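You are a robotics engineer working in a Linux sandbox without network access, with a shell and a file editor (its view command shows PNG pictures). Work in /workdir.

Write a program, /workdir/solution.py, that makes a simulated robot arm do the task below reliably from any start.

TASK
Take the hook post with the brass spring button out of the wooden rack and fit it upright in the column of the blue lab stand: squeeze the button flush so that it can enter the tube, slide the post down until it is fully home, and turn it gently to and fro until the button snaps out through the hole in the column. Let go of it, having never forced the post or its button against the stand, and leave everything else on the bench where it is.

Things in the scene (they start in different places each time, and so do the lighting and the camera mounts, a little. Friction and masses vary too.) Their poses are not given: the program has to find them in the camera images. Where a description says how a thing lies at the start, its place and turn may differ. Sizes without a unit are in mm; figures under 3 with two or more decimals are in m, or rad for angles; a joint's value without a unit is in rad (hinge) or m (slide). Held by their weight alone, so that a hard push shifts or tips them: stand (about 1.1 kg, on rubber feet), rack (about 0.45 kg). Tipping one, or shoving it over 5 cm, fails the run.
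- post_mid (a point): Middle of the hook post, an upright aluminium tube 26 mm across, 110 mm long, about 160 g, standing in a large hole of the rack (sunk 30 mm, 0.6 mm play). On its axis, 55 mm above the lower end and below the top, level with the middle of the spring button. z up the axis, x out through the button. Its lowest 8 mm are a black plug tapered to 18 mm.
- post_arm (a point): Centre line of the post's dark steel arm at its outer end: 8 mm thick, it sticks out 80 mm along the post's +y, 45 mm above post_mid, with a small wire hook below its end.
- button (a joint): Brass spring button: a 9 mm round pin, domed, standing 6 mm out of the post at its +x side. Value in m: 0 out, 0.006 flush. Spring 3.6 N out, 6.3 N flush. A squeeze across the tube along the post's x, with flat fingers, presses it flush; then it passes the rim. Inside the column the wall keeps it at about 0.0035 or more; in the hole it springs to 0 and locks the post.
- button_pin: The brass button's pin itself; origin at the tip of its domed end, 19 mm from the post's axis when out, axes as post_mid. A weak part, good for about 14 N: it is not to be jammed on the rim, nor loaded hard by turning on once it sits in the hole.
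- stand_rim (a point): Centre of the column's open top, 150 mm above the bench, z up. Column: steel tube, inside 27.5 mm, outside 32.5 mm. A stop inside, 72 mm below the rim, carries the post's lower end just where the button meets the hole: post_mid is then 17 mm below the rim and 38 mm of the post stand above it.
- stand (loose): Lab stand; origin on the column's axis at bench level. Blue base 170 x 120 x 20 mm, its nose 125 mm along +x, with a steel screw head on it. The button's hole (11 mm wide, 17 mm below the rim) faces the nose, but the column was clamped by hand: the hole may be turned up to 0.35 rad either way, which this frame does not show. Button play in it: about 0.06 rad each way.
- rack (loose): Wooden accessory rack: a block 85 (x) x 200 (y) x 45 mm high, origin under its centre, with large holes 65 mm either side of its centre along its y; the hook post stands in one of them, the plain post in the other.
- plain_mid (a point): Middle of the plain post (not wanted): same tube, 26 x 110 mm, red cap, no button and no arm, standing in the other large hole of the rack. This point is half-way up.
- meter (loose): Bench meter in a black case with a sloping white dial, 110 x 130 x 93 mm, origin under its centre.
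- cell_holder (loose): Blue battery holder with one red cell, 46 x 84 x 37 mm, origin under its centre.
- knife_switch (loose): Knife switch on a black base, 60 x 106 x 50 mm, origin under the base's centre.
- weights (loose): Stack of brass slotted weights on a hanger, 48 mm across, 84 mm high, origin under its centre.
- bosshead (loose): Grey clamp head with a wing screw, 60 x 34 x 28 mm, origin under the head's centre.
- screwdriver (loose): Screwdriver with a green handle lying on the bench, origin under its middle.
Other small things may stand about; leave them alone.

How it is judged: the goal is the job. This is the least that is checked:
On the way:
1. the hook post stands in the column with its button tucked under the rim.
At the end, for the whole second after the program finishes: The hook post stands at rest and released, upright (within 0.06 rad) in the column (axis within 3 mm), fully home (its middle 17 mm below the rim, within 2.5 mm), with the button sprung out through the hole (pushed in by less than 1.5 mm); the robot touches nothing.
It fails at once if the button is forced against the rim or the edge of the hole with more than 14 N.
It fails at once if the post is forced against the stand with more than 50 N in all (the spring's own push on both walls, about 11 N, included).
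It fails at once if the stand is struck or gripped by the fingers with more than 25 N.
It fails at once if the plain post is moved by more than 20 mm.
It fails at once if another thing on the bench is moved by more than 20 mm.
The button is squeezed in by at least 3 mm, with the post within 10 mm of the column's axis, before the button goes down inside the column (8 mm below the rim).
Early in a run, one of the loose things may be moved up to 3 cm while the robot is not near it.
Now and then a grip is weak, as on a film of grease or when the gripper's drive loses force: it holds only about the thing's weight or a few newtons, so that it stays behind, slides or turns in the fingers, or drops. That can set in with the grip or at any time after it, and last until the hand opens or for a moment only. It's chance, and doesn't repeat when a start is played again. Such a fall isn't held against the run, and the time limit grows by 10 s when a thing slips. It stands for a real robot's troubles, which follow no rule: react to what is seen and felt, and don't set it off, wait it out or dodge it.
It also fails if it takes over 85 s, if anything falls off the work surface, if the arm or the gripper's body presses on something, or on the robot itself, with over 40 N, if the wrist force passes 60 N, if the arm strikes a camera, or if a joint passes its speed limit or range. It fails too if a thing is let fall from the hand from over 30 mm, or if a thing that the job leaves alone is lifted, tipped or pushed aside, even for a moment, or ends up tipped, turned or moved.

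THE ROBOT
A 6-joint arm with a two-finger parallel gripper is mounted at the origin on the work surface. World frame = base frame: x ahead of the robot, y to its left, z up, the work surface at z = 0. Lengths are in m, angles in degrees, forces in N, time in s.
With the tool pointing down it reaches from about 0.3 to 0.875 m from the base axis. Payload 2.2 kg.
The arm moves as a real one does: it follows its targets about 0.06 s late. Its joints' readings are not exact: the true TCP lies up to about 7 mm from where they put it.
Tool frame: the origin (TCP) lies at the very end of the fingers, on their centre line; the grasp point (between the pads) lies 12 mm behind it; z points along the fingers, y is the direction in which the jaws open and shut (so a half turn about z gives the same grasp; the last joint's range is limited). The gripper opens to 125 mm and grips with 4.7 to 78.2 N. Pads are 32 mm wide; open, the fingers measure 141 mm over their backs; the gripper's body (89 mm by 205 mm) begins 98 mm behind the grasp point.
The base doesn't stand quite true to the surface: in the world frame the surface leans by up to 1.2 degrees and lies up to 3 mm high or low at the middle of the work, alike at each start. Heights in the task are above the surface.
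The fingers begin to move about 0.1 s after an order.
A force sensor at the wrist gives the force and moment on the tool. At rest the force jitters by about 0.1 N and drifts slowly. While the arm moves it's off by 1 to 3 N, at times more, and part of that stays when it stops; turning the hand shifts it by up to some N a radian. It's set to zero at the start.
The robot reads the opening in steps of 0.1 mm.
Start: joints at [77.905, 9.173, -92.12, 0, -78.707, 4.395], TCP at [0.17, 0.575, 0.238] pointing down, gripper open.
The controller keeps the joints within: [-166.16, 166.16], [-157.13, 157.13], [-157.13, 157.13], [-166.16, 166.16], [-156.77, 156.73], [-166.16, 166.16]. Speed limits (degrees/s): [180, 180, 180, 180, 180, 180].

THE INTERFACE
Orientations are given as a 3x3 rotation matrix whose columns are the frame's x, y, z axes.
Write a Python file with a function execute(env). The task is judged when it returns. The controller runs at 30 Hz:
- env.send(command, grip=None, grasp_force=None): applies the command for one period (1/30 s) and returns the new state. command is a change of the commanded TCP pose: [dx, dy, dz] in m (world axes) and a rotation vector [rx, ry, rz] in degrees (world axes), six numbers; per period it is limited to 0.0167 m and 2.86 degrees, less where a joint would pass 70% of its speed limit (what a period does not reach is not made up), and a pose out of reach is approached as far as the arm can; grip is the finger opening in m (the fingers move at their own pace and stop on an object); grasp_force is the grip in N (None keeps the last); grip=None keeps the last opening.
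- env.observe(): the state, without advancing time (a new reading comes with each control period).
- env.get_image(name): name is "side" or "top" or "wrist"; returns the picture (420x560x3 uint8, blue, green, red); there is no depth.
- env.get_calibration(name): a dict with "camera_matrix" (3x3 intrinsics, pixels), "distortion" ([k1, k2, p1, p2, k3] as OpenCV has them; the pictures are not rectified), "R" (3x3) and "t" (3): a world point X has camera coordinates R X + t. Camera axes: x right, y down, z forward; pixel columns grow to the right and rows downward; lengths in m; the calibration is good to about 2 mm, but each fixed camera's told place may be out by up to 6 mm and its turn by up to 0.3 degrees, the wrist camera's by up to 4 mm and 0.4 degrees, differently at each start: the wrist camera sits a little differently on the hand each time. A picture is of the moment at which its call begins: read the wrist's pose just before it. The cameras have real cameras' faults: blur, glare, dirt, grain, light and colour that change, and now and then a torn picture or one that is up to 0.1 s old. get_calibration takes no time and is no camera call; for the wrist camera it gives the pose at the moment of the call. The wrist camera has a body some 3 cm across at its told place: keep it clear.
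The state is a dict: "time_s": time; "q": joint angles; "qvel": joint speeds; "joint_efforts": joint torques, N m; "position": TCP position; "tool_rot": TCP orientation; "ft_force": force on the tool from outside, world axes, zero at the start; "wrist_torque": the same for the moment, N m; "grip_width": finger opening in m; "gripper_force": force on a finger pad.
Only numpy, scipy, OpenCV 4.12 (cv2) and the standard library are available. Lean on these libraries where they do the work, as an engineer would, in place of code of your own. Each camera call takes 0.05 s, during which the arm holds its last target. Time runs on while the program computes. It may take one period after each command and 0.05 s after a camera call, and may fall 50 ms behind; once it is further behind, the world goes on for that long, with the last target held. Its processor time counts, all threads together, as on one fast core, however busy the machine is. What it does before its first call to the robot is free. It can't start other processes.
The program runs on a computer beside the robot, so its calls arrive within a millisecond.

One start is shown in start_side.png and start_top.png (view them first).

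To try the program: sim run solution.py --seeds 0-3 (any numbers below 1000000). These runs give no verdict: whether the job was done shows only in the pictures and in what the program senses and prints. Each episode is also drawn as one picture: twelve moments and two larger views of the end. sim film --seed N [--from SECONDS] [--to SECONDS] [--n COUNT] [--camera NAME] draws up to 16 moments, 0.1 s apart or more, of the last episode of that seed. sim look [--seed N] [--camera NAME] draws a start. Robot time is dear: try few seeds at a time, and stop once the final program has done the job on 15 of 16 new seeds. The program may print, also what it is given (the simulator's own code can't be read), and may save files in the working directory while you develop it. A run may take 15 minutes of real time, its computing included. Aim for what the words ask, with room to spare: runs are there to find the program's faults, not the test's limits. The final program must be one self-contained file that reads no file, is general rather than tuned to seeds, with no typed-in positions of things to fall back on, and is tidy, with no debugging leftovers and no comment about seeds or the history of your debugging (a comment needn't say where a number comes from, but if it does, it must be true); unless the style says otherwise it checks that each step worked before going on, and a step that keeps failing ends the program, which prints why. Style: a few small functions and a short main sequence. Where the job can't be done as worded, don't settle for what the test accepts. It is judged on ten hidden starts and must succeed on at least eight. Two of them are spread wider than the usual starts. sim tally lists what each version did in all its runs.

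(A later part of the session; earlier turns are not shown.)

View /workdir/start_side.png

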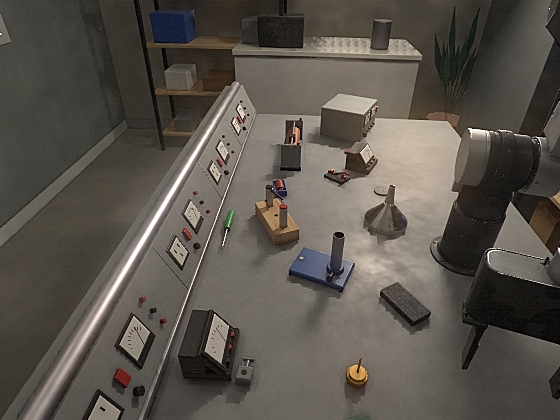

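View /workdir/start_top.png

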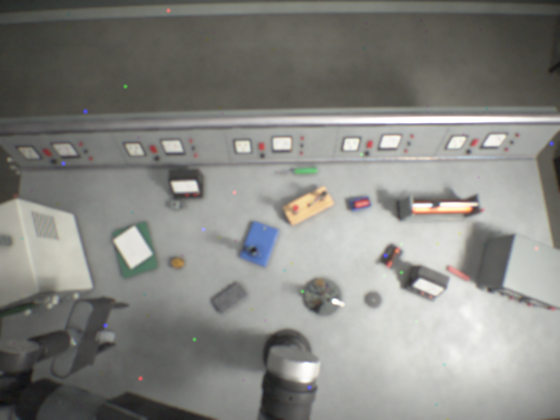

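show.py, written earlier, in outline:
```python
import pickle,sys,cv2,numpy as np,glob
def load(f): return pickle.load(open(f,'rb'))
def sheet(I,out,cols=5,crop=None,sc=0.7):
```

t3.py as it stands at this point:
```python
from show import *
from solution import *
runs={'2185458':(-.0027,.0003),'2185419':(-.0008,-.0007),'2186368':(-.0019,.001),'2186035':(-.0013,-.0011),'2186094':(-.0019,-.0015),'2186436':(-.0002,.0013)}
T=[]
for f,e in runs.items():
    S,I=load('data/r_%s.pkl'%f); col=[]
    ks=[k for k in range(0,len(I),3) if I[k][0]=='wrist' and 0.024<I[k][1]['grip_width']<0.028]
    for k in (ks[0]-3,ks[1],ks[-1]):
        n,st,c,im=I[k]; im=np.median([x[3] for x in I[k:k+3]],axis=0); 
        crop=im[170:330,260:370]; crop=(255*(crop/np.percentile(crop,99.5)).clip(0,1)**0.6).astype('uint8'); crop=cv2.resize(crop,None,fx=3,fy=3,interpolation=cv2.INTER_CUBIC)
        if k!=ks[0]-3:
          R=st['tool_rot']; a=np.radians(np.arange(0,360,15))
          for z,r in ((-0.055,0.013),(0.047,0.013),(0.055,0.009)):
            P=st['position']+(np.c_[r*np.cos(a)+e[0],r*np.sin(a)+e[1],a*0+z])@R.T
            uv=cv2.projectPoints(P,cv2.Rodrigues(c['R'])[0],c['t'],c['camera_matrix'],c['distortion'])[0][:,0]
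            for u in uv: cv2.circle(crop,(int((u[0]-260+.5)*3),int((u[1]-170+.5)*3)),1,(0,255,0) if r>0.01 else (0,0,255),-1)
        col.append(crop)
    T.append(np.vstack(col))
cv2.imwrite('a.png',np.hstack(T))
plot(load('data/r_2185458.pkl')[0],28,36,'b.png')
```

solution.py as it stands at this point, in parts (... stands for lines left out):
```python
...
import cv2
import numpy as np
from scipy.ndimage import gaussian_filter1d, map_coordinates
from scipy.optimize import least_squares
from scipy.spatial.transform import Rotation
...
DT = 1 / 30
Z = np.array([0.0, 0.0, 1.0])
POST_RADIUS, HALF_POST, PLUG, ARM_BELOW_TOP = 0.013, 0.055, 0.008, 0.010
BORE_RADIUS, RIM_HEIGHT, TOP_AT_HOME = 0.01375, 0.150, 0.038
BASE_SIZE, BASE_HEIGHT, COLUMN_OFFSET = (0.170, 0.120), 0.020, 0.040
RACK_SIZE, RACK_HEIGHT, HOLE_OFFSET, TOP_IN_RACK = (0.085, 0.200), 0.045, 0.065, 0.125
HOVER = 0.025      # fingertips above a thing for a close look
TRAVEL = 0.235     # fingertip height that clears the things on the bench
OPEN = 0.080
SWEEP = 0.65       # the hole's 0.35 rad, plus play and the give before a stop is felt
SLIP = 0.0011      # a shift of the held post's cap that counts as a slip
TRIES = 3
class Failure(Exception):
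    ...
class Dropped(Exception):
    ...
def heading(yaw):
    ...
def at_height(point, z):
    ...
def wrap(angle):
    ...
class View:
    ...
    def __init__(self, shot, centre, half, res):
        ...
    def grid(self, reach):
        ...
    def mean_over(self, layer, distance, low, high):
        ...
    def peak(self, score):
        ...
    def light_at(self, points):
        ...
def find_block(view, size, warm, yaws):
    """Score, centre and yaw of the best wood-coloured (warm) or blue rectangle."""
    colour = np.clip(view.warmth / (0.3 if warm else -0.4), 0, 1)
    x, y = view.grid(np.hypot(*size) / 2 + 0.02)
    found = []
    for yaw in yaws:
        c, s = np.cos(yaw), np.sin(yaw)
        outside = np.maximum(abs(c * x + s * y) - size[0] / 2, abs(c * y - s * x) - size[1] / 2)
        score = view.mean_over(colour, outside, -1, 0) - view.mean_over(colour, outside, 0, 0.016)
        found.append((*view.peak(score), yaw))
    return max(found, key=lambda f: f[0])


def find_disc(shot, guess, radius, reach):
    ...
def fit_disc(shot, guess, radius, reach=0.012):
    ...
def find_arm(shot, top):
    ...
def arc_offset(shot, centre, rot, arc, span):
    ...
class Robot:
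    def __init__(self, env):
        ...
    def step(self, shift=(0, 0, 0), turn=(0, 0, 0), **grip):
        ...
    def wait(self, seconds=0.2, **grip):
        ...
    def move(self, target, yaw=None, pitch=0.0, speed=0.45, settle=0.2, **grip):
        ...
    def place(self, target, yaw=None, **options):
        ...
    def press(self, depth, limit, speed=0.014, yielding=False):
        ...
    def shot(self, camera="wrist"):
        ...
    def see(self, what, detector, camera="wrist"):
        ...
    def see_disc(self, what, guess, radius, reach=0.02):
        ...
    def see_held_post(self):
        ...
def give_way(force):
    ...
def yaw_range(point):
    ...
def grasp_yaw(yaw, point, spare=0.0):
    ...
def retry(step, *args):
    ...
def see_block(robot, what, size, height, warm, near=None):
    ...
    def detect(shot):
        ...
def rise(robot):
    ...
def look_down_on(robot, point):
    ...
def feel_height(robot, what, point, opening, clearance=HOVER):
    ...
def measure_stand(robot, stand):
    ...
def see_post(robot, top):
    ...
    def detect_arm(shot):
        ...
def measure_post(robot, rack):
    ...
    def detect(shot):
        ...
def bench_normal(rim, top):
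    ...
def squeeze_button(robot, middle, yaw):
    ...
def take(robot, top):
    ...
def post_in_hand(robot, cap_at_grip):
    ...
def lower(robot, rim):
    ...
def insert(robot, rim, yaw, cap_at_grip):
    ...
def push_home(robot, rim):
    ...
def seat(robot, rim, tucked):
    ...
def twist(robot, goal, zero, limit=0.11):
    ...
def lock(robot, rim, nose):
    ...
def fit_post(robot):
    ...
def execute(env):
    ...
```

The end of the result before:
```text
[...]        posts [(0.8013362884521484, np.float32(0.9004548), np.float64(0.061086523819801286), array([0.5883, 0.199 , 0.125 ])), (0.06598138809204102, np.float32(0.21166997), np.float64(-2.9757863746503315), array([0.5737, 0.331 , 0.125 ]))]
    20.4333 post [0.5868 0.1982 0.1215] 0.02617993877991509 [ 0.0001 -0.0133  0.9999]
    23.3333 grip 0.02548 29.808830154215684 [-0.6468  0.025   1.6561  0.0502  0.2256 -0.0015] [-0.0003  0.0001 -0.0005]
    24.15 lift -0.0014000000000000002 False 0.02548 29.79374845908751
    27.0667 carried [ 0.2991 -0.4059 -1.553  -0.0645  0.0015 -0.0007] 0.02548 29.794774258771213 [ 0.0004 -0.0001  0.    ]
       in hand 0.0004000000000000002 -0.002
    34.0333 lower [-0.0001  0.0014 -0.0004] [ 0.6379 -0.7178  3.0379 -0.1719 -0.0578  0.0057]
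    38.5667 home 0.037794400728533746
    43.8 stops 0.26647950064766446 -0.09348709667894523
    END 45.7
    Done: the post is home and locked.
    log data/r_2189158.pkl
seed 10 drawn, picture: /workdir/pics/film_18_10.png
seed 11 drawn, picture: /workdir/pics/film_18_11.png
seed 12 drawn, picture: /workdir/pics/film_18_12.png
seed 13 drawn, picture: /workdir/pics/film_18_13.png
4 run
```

```bash
cd /workdir; python3 -c "
from show import *
S,I=load('data/r_2189833.pkl'); plot(S,38,67,'b.png')
L=[x for x in I[::3] if x[1]['time_s']>38]
for f in '2188308 2188317 2189227 2189216 2189158 2185458 2185419 2186368'.split(): L.append(load('data/r_%s.pkl'%f)[1][-1])
sheet(L,'a.png',crop=(130,310,190,430))
plot(load('data/r_2188317.pkl')[0],26,45,'c.png')
"
```

View /workdir/a.png

View /workdir/b.png

View /workdir/c.png

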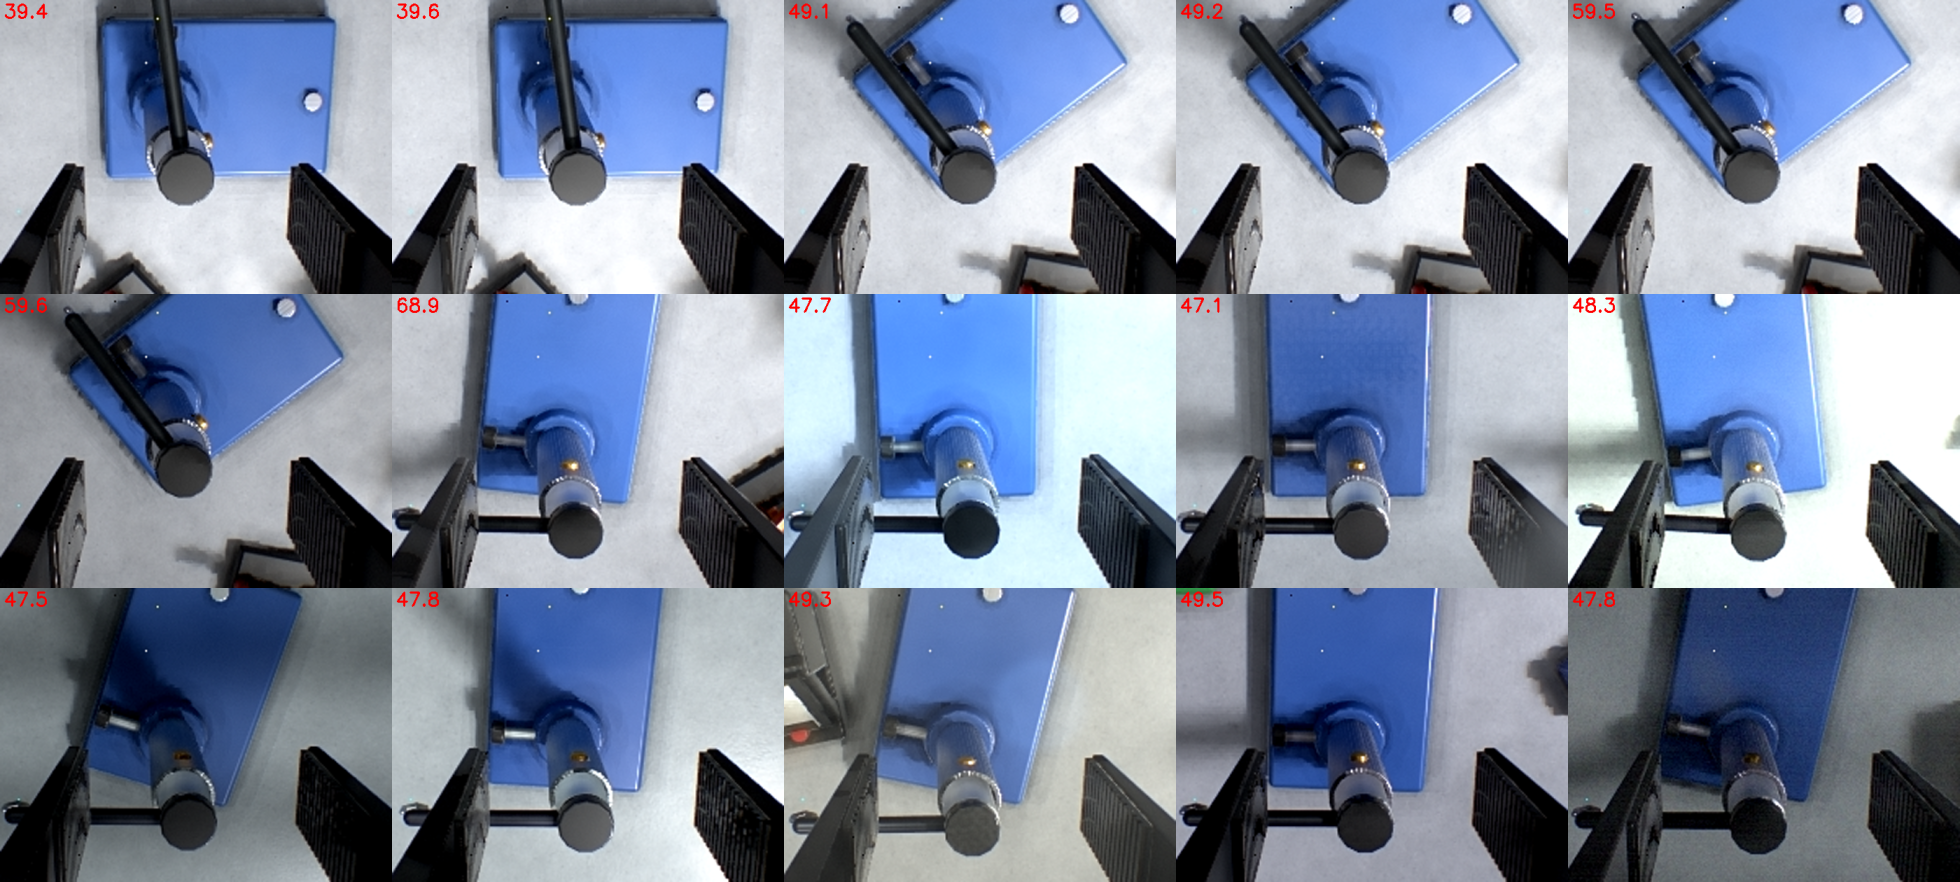

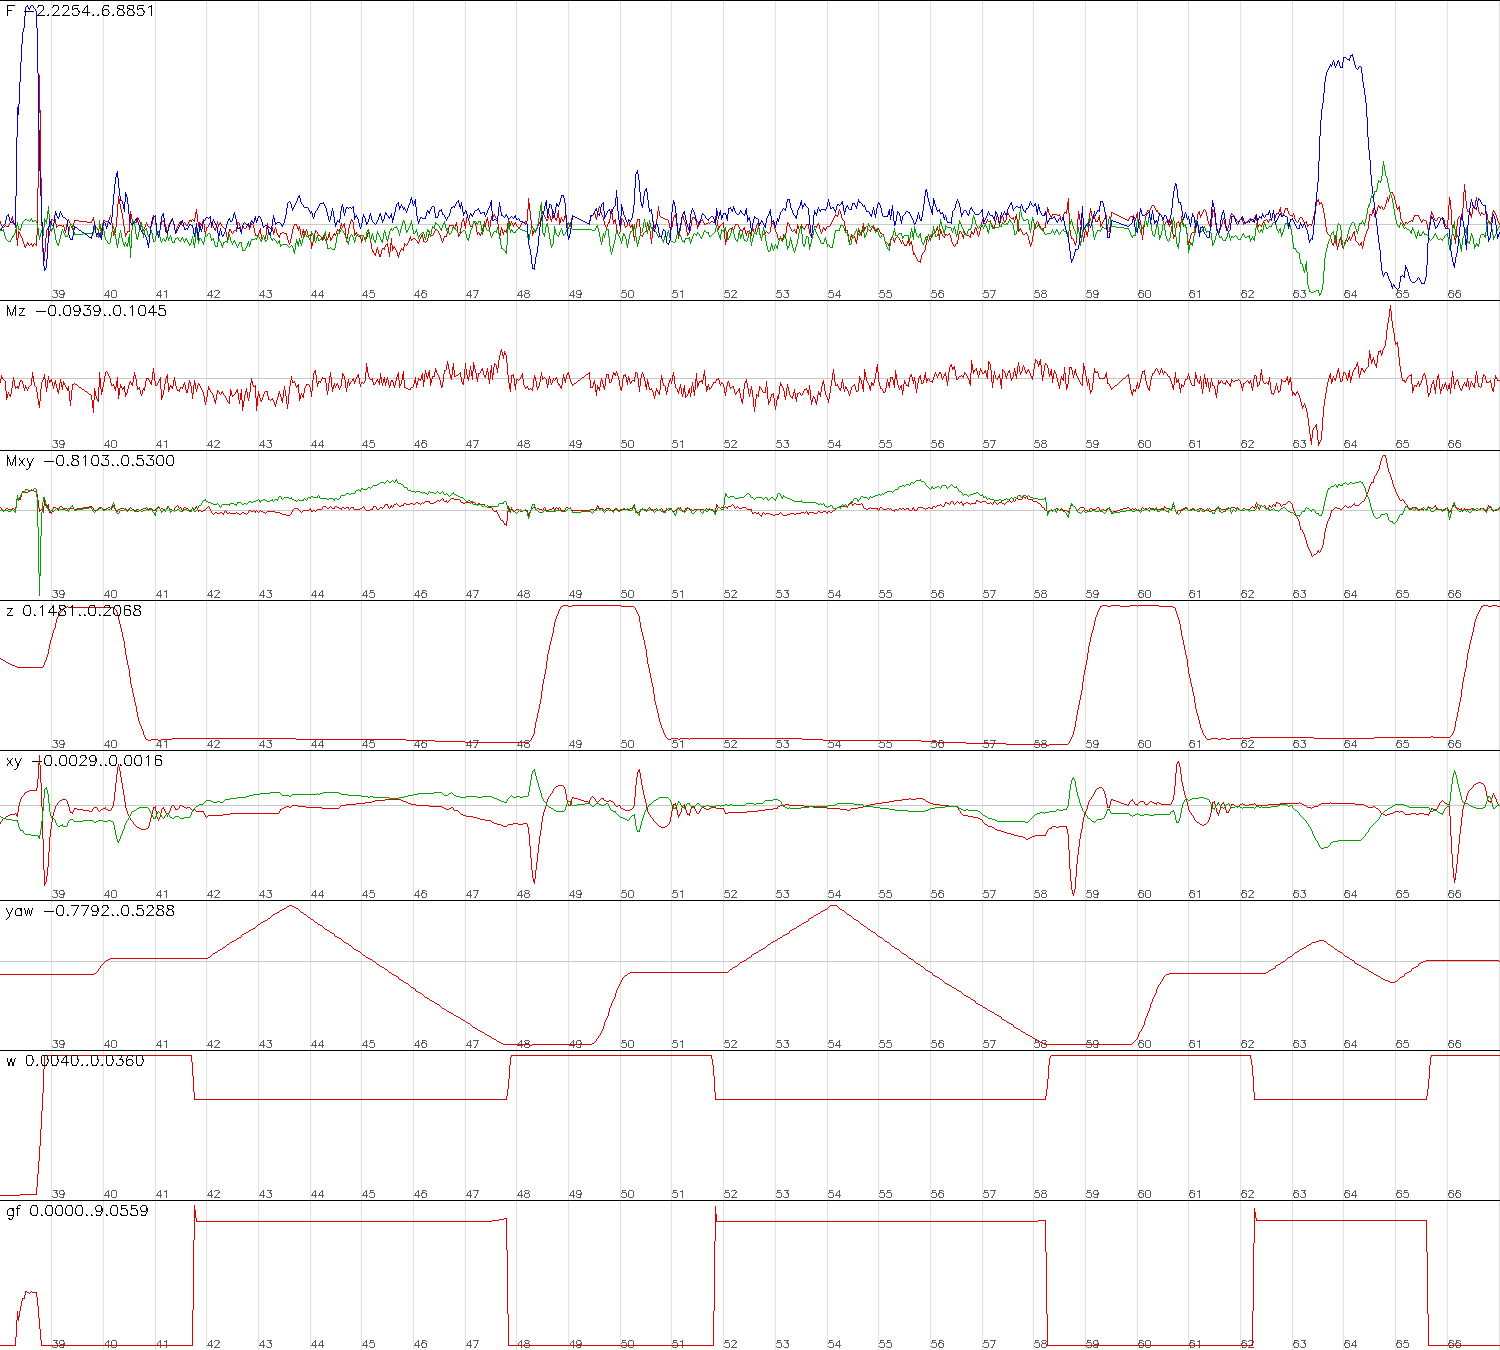

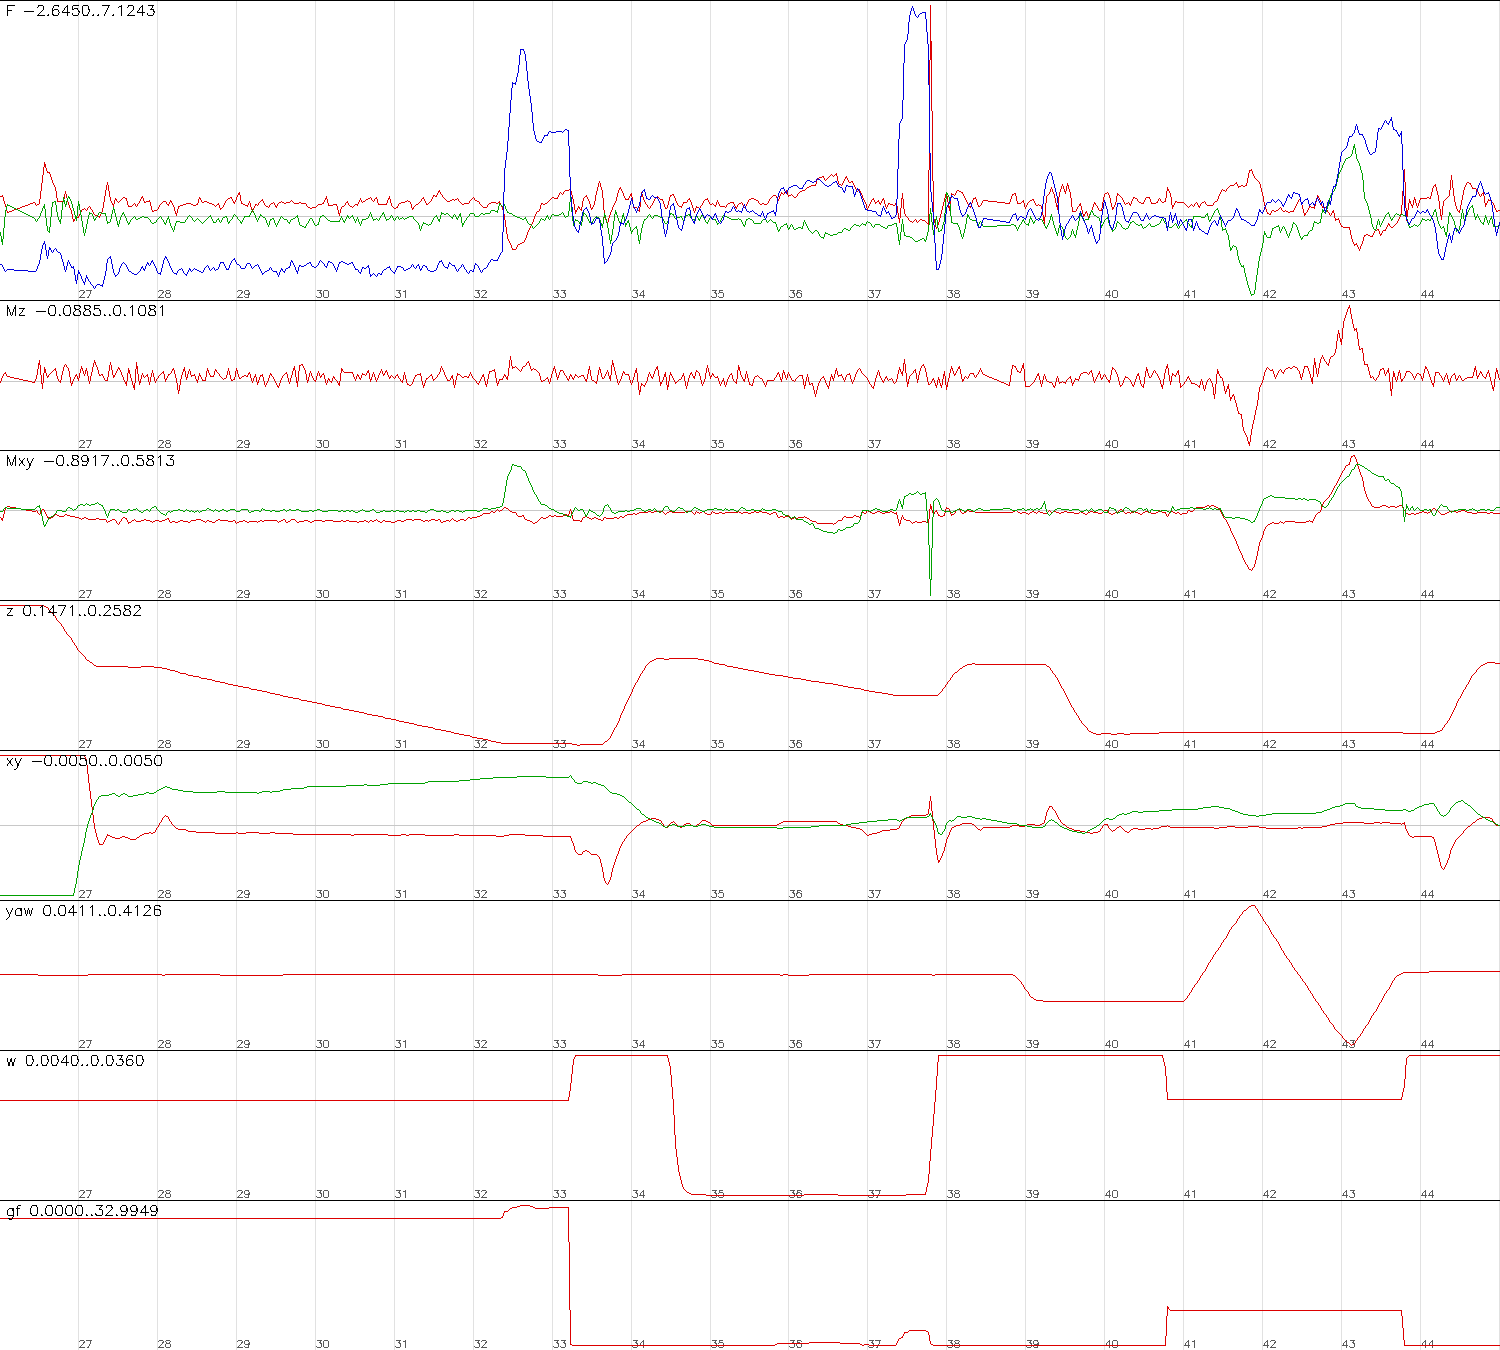

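```bash
cd /workdir; mkdir -p tops; for s in $(seq 100 139); do f=$(sim look --seed $s --camera top | awk '{print $2}'); mv $f tops/$s.png; done
cat > t5.py <<'E'
from show import *
from solution import *
cal=load('data/r_2188317.pkl')[1][0][2]; T=[]
for f in sorted(glob.glob('tops/*')):
    im=cv2.imread(f); row=[f]
    for size,h,warm in ((BASE_SIZE,.02,False),(RACK_SIZE,.045,True)):
        v=View((im.astype(np.float32),cal),[0.6,0,h],0.5,0.006); Y=np.radians(np.arange(-90,90,10))
        sc,c,y=find_block(v,size,warm,Y); p=((c-v.corner)/v.res)[:2].astype(int); cv2.circle(v.warmth,tuple(map(int,p)),19,0,-1)
        sc2,c2,_=find_block(v,size,warm,Y); row+=[round(sc,2),round(sc2,2),c[:2].round(2),int(np.degrees(y))]
        u=cv2.projectPoints(c[None],cv2.Rodrigues(cal['R'])[0],cal['t'],cal['camera_matrix'],cal['distortion'])[0][0,0]; cv2.circle(im,tuple(map(int,u)),30,(0,255,255) if warm else (255,255,0),1)
    print(*row); T.append(im[140:320,130:450])
cv2.imwrite('a.png',np.vstack([np.hstack(T[i:i+5]) for i in range(0,40,5)]))
E
python3 t5.py
```

View /workdir/a.png

```text
tops/100.png 0.75 0.09 [ 0.45 -0.18] 0 0.62 0.33 [0.51 0.12] 10
tops/101.png 0.74 0.13 [0.56 0.19] 20 0.54 0.25 [ 0.47 -0.28] -20
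tops/102.png 0.74 0.06 [0.62 0.11] -10 0.67 0.27 [ 0.49 -0.19] 0
tops/103.png 0.73 0.1 [ 0.66 -0.21] 20 0.49 0.24 [0.45 0.24] 29
tops/104.png 0.73 0.08 [0.63 0.14] -20 0.61 0.28 [ 0.51 -0.18] -10
tops/105.png 0.73 0.07 [0.51 0.09] 0 0.46 0.26 [ 0.61 -0.11] 0
tops/106.png 0.77 0.1 [ 0.56 -0.11] 0 0.61 0.17 [0.56 0.09] 0
tops/107.png 0.72 0.08 [0.53 0.19] 10 0.66 0.24 [ 0.54 -0.19] 10
tops/108.png 0.72 0.06 [0.57 0.03] -10 0.62 0.17 [ 0.5  -0.29] 20
tops/109.png 0.75 0.07 [ 0.69 -0.26] -10 0.56 0.25 [0.53 0.26] 0
tops/110.png 0.79 0.09 [ 0.57 -0.19] 20 0.69 0.22 [0.61 0.03] 0
tops/111.png 0.72 0.09 [0.45 0.18] 10 0.63 0.32 [ 0.57 -0.17] 10
tops/112.png 0.72 0.08 [0.55 0.18] -20 0.63 0.2 [ 0.57 -0.22] 0
tops/113.png 0.76 0.14 [0.53 0.07] -20 0.71 0.26 [ 0.51 -0.15] 0
tops/114.png 0.68 0.14 [ 0.59 -0.19] 10 0.49 0.23 [0.54 0.02] -10
tops/115.png 0.63 0.1 [ 0.63 -0.12] 20 0.61 0.29 [0.55 0.08] 0
tops/116.png 0.55 0.04 [ 0.6  -0.19] 0 0.65 0.25 [0.44 0.06] -10
tops/117.png 0.72 0.09 [0.5  0.15] 0 0.66 0.3 [ 0.6  -0.11] 20
tops/118.png 0.74 0.1 [ 0.54 -0.2 ] -10 0.64 0.24 [0.59 0.11] -10
tops/119.png 0.66 0.09 [0.67 0.23] -10 0.58 0.25 [ 0.57 -0.24] 10
tops/120.png 0.73 0.1 [0.63 0.19] 10 0.63 0.28 [ 0.64 -0.07] 20
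tops/121.png 0.7 0.08 [0.45 0.24] 10 0.61 0.29 [ 0.6  -0.22] 10
tops/122.png 0.76 0.09 [0.65 0.07] -10 0.65 0.21 [ 0.58 -0.17] -10
tops/123.png 0.34 0.06 [ 0.51 -0.12] -10 0.65 0.18 [0.43 0.21] -10
tops/124.png 0.69 0.08 [ 0.51 -0.32] 0 0.59 0.22 [0.54 0.03] 10
tops/125.png 0.6 0.04 [ 0.63 -0.15] -10 0.62 0.17 [0.57 0.12] -10
tops/126.png 0.77 0.07 [0.52 0.17] -10 0.61 0.22 [ 0.65 -0.25] 10
tops/127.png 0.7 0.09 [0.56 0.21] 10 0.59 0.15 [ 0.6  -0.03] 20
tops/128.png 0.76 0.07 [0.56 0.07] 20 0.67 0.26 [ 0.56 -0.16] 10
tops/129.png 0.75 0.07 [ 0.58 -0.1 ] 20 0.67 0.27 [0.51 0.11] -10
tops/130.png 0.75 0.06 [ 0.53 -0.13] 0 0.71 0.2 [0.46 0.19] 0
tops/131.png 0.71 0.09 [ 0.62 -0.  ] -20 0.62 0.3 [ 0.45 -0.22] -20
tops/132.png 0.77 0.08 [ 0.49 -0.14] 20 0.55 0.18 [0.51 0.24] 40
tops/133.png 0.78 0.08 [ 0.51 -0.17] -20 0.67 0.21 [0.61 0.04] 0
tops/134.png 0.73 0.11 [ 0.49 -0.25] -10 0.66 0.25 [0.59 0.02] 0
tops/135.png 0.73 0.11 [0.54 0.02] 29 0.53 0.32 [ 0.57 -0.29] 0
tops/136.png 0.76 0.07 [ 0.6  -0.13] -10 0.65 0.2 [0.42 0.26] 40
tops/137.png 0.77 0.1 [ 0.62 -0.08] 20 0.61 0.18 [0.55 0.17] 10
tops/138.png 0.76 0.08 [0.63 0.26] 20 0.6 0.21 [ 0.63 -0.22] 10
tops/139.png 0.77 0.05 [0.63 0.12] -20 0.64 0.2 [ 0.6  -0.09] 10
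```

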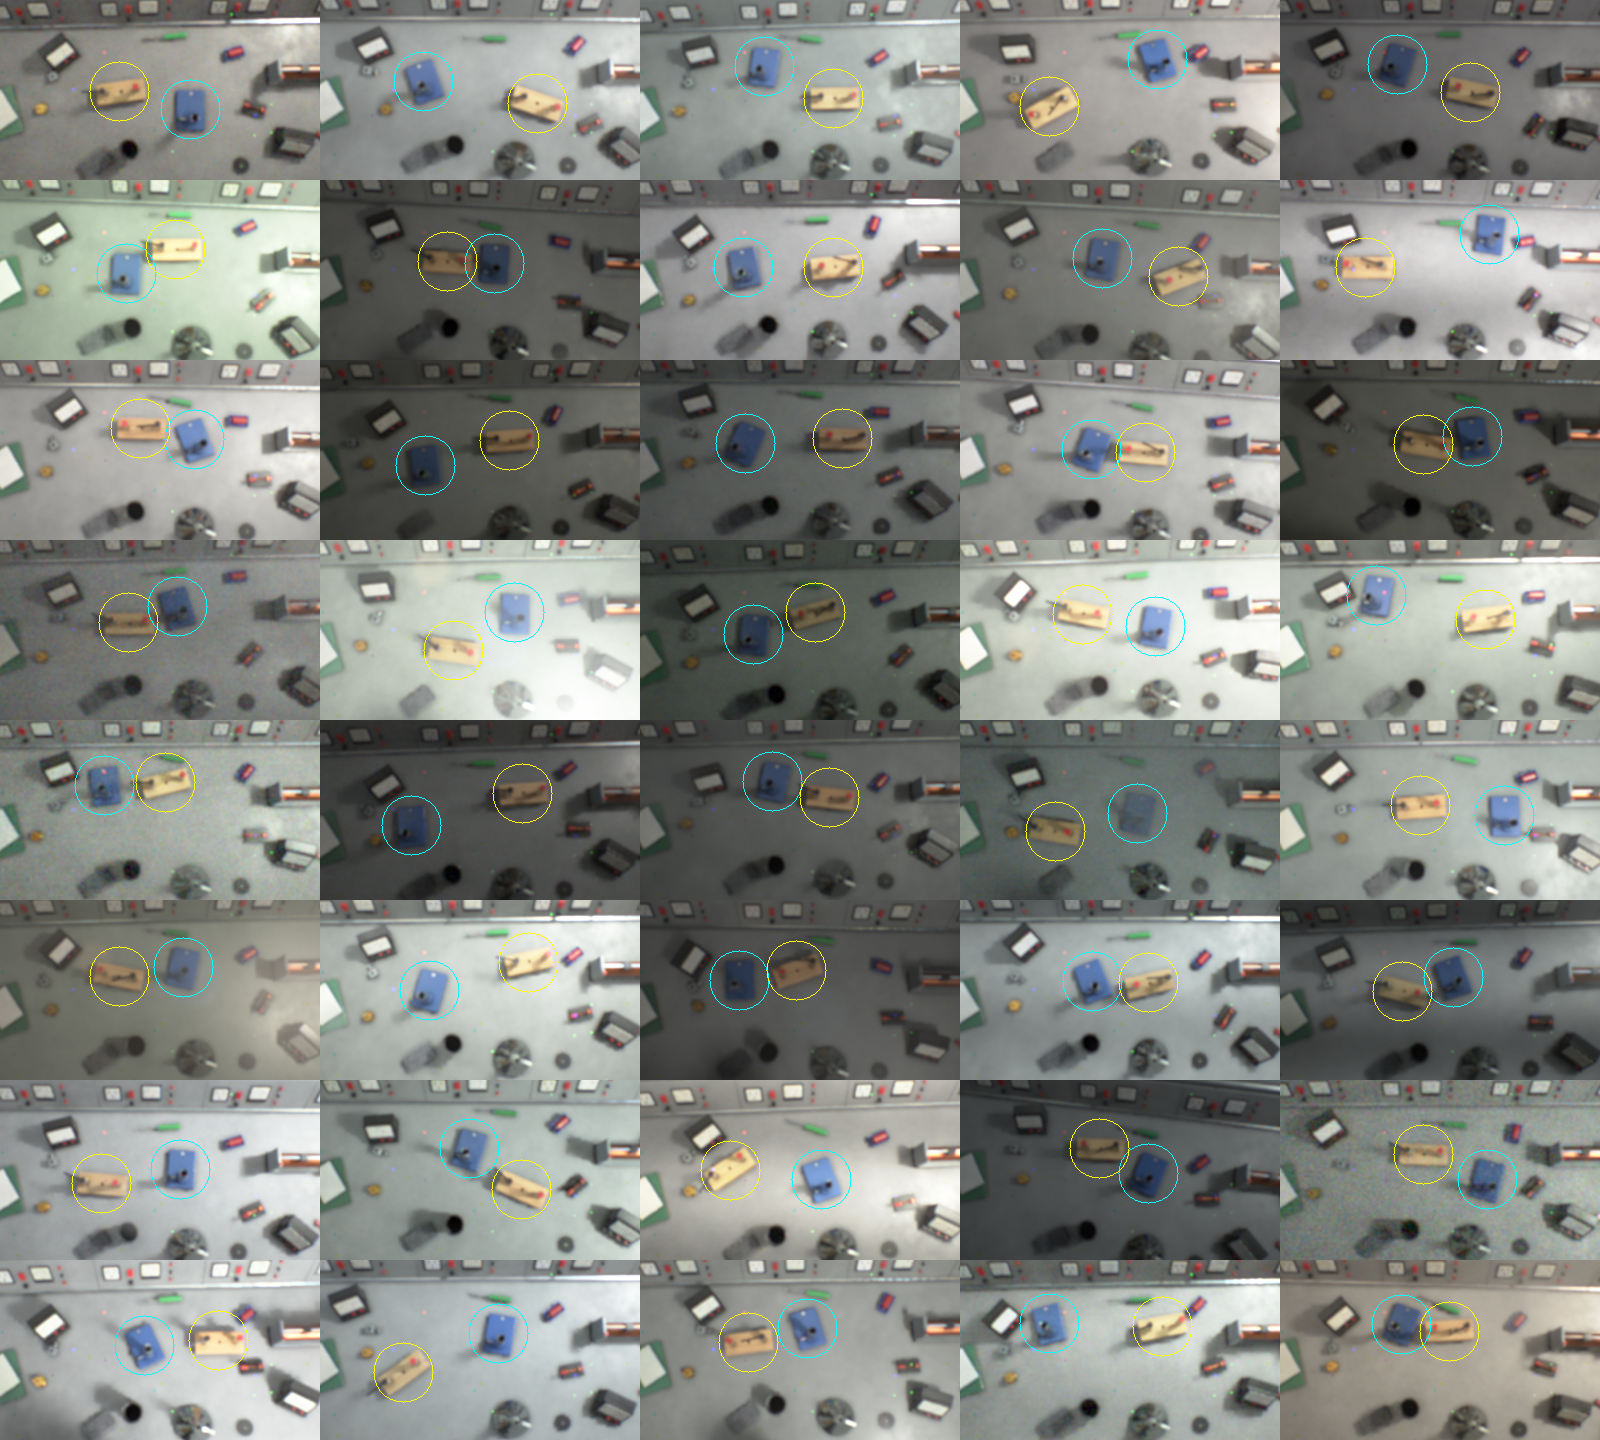

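```bash
cd /workdir; cat > t6.py <<'E'
from show import *
import solution as M
from solution import *
import io,contextlib
Old=M.View
class New(Old):
    def __init__(s,*a):
        super().__init__(*a); v=np.exp(s.light)-20; lo,hi=np.percentile(v[::2,::2],[1,95]); s.light=np.log(np.maximum(v-lo,0)+0.2*(hi-lo)+3).astype(np.float32)
def arm2(shot,top):
    centre = top - ARM_BELOW_TOP * Z
    view = M.View(shot, centre, 0.09, 0.001)
    angles = np.radians(np.arange(0, 360, 0.5))
    along = np.column_stack([np.cos(angles), np.sin(angles)])[:, None]
    line = centre[:2] + along * np.linspace(0.022, 0.076, 28)[:, None]
    left, near_left, near_right, right = (view.light_at(line + side * along[..., ::-1] * [-1, 1]) for side in (0.006, 0.0028, -0.0028, -0.006))
    score = gaussian_filter1d(np.minimum(left - near_left, right - near_right).mean(axis=1), 2, mode="wrap")
    i=score.argmax(); return round(float(score[i]),2), round(float(score[abs(wrap(angles-angles[i]))>0.25].max()),2), round(float(wrap(angles[i]-np.pi/2)),2)
for f in sorted(glob.glob('data/r_*')):
    S,I=load(f)
    if f<'data/r_2185':continue
    last=0
    for k in range(0,len(I)-3,3):
        n,st,c,im=I[k]; z=st['position'][2]; t=st['time_s']
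        if n=='wrist' and st['grip_width']>0.06 and t>14 and z<0.225 and t-last>0.6:
            last=t; sh=(np.median([x[3] for x in I[k:k+3]],axis=0).astype(np.float32),c); row=[]
            for V in (Old,New):
                M.View=V; b=io.StringIO()
                with contextlib.redirect_stdout(b): p=fit_disc(sh,st['position']-0.025*Z,0.013)
                row+=[b.getvalue().split()[1:4],arm2(sh,p if p is not None else st['position']-0.025*Z), None if p is None else ((p-st['position'])*1000).round(1)[:2]]
            print(f[7:14],round(t),*row)
E
python3 t6.py; sed -i 's/0.3 if warm else -0.4/0.18 if warm else -0.25/' solution.py; python3 t5.py | awk '{gsub(/\[[^]]*\]/,""); print $2,$3,$5,$6}' | python3 -c "
import sys,numpy as np
a=np.loadtxt(sys.stdin);print(a.min(0),a.max(0),(a[:,2]-a[:,3]).min())"
```

```text
2185419 17 ['0.93', '0.85', '12.29'] (0.98, -0.0, 0.3) [-1.1 -0.7] ['0.74', '0.78', '12.38'] (0.67, -0.0, 0.3) [-1.2 -0.6]
2185419 21 ['0.77', '0.81', '12.69'] (1.14, -0.0, 0.26) [-0.9 -1.8] ['0.62', '0.75', '12.79'] (0.78, -0.0, 0.26) [-0.9 -1.7]
2185419 41 ['0.58', '0.82', '12.62'] (0.69, 0.06, -0.19) [0.4 0.1] ['0.51', '0.76', '12.65'] (0.48, 0.05, -0.19) [0.4 0.2]
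2185458 15 ['0.42', '0.6', '12.63'] (0.3, -0.0, -0.23) [-2.3  1.2] ['0.68', '0.6', '12.58'] (0.35, -0.0, -0.23) [-2.3  1.2]
2185458 20 ['0.41', '0.67', '12.49'] (0.45, -0.0, -0.25) [-1.1 -5.8] ['0.59', '0.67', '12.4'] (0.5, -0.0, -0.25) [-1.1 -5.8]
2185458 40 ['0.57', '0.64', '13.05'] (0.16, 0.0, -0.22) [-0.3 -0.2] ['0.73', '0.61', '13.03'] (0.22, 0.0, -0.22) [-0.3 -0.2]
2186035 16 ['0.49', '0.69', '13.05'] (0.57, -0.01, -0.13) [-1.2  1.7] ['0.57', '0.69', '13.03'] (0.52, -0.0, -0.13) [-1.2  1.7]
2186035 20 ['0.44', '0.71', '13.32'] (0.79, -0.0, -0.17) [-1.2 -2. ] ['0.51', '0.69', '13.29'] (0.66, -0.0, -0.17) [-1.3 -2. ]
2186094 15 ['0.73', '0.81', '12.0'] (1.09, -0.0, -0.15) [-0.7 -0.1] ['0.63', '0.74', '12.08'] (0.83, -0.0, -0.15) [-0.7  0. ]
2186094 19 ['0.71', '0.61', '13.17'] (1.19, -0.0, -0.17) [-1.9 -2.3] ['0.61', '0.67', '13.25'] (0.88, -0.0, -0.17) [-1.9 -2.2]
2186368 15 ['0.54', '0.62', '12.77'] (0.61, 0.04, -0.04) [-0.6  4. ] ['0.67', '0.78', '12.05'] (0.57, 0.04, -0.03) [-0.1  3.1]
2186368 20 ['0.63', '0.54', '12.84'] (0.59, 0.04, -0.08) [ 0.3 -3.7] ['0.71', '0.56', '12.84'] (0.48, 0.04, -0.08) [ 0.3 -3.7]
2186368 39 ['0.4', '0.65', '13.31'] (0.36, -0.0, 0.28) [0.9 1. ] ['0.56', '0.64', '13.28'] (0.34, -0.0, 0.28) [0.8 0.9]
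2186436 16 ['0.75', '0.74', '11.97'] (0.48, 0.0, 0.73) [-4.2 -0.9] ['0.95', '0.75', '11.91'] (0.5, 0.0, 0.72) [-4.1 -1. ]
2186436 21 ['0.83', '0.72', '12.21'] (0.4, 0.0, 0.79) [1.4 0.5] ['0.9', '0.72', '12.21'] (0.4, 0.0, 0.79) [1.3 0.5]
2186436 43 ['0.5', '0.64', '13.04'] (0.31, -0.0, -0.04) [2.7 1.8] ['0.55', '0.64', '13.04'] (0.31, -0.0, -0.04) [2.7 1.8]
2188308 16 ['0.49', '0.68', '13.06'] (0.57, -0.01, -0.13) [-1.2  1.8] ['0.57', '0.69', '13.04'] (0.52, -0.0, -0.13) [-1.2  1.7]
2188308 20 ['0.43', '0.68', '13.39'] (0.79, -0.0, -0.17) [-1.1 -2.1] ['0.5', '0.69', '13.37'] (0.66, -0.0, -0.17) [-1.1 -2.1]
2188308 39 ['0.43', '0.61', '13.47'] (0.57, -0.0, -0.24) [-0.3  0.6] ['0.47', '0.6', '13.47'] (0.46, -0.0, -0.24) [-0.3  0.6]
2188317 15 ['0.74', '0.82', '12.01'] (1.07, -0.0, -0.15) [-0.8  0. ] ['0.63', '0.79', '12.04'] (0.81, -0.0, -0.15) [-0.8  0.1]
2188317 19 ['0.66', '0.56', '13.23'] (1.04, -0.0, -0.18) [-2.5 -4.7] ['0.56', '0.58', '13.27'] (0.78, -0.0, -0.18) [-2.5 -4.6]
2188317 38 ['0.53', '0.68', '13.08'] (0.59, 0.02, 0.15) [-0.5 -0.1] ['0.54', '0.69', '13.08'] (0.57, 0.02, 0.15) [-0.5 -0.1]
2189158 16 ['0.83', '0.75', '12.31'] (0.98, -0.0, 0.07) [-0.8 -1.1] ['0.76', '0.56', '12.9'] (0.71, -0.0, 0.08) [-0.7 -0.2]
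2189158 20 ['0.81', '0.75', '12.38'] (0.97, -0.0, 0.03) [ 1.3 -1. ] ['0.72', '0.46', '13.22'] (0.71, -0.0, 0.03) [ 0.8 -0.1]
2189158 39 ['0.7', '0.67', '12.64'] (0.65, -0.0, 0.24) [2.9 0.9] ['0.7', '0.65', '12.9'] (0.47, -0.0, 0.24) [2.9 1.2]
2189216 16 ['1.0', '0.86', '12.22'] (1.02, 0.0, -0.1) [-1.  -0.4] ['0.85', '0.82', '12.28'] (0.82, 0.0, -0.1) [-1.  -0.3]
2189216 20 ['1.07', '0.81', '12.36'] (0.9, 0.0, -0.15) [-1.7 -0.4] ['0.9', '0.81', '12.38'] (0.77, 0.0, -0.15) [-1.7 -0.4]
2189216 39 ['0.97', '0.74', '12.5'] (0.41, 0.0, 0.1) [0.8 0.5] ['0.97', '0.72', '12.53'] (0.34, 0.0, 0.1) [0.8 0.6]
2189227 16 ['0.76', '0.88', '12.32'] (0.4, 0.06, -0.35) [-1.6  1.6] ['1.06', '0.9', '12.27'] (0.31, 0.05, -0.35) [-1.6  1.6]
2189227 20 ['0.73', '0.78', '12.44'] (0.4, 0.07, -0.35) [-0.4 -3.1] ['0.95', '0.79', '12.4'] (0.31, 0.06, -0.35) [-0.4 -3.1]
2189227 40 ['0.55', '0.64', '13.22'] (0.45, 0.04, -0.45) [ 2.4 -1.6] ['0.68', '0.6', '13.21'] (0.36, 0.03, -0.45) [ 2.4 -1.6]
2189833 16 ['0.83', '0.57', '12.52'] (0.83, 0.0, 0.4) [-2.5 -0.3] ['0.71', '0.58', '12.66'] (0.61, 0.0, 0.4) [-2.6 -0.5]
2189833 21 ['0.77', '0.58', '12.67'] (0.86, 0.0, 0.38) [-2.3 -4. ] ['0.75', '0.56', '12.71'] (0.64, 0.0, 0.38) [-2.3 -4. ]
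2189833 39 ['0.48', '0.71', '13.01'] (0.5, 0.05, 0.03) [-2.2  0.6] ['0.48', '0.72', '13.02'] (0.37, 0.04, 0.03) [-2.2  0.6]
2189833 49 ['0.66', '0.83', '12.22'] (0.4, 0.01, -0.1) [-2.2  1.8] ['0.68', '0.79', '12.23'] (0.29, 0.01, -0.1) [-2.2  1.8]
2189833 60 ['0.68', '0.83', '12.26'] (0.37, 0.01, -0.12) [-2.2  2.2] ['0.67', '0.79', '12.28'] (0.28, 0.01, -0.12) [-2.2  2.3]
[0.54 0.06 0.42 0.2 ] [0.79 0.19 0.66 0.43] -0.010000000000000009
```

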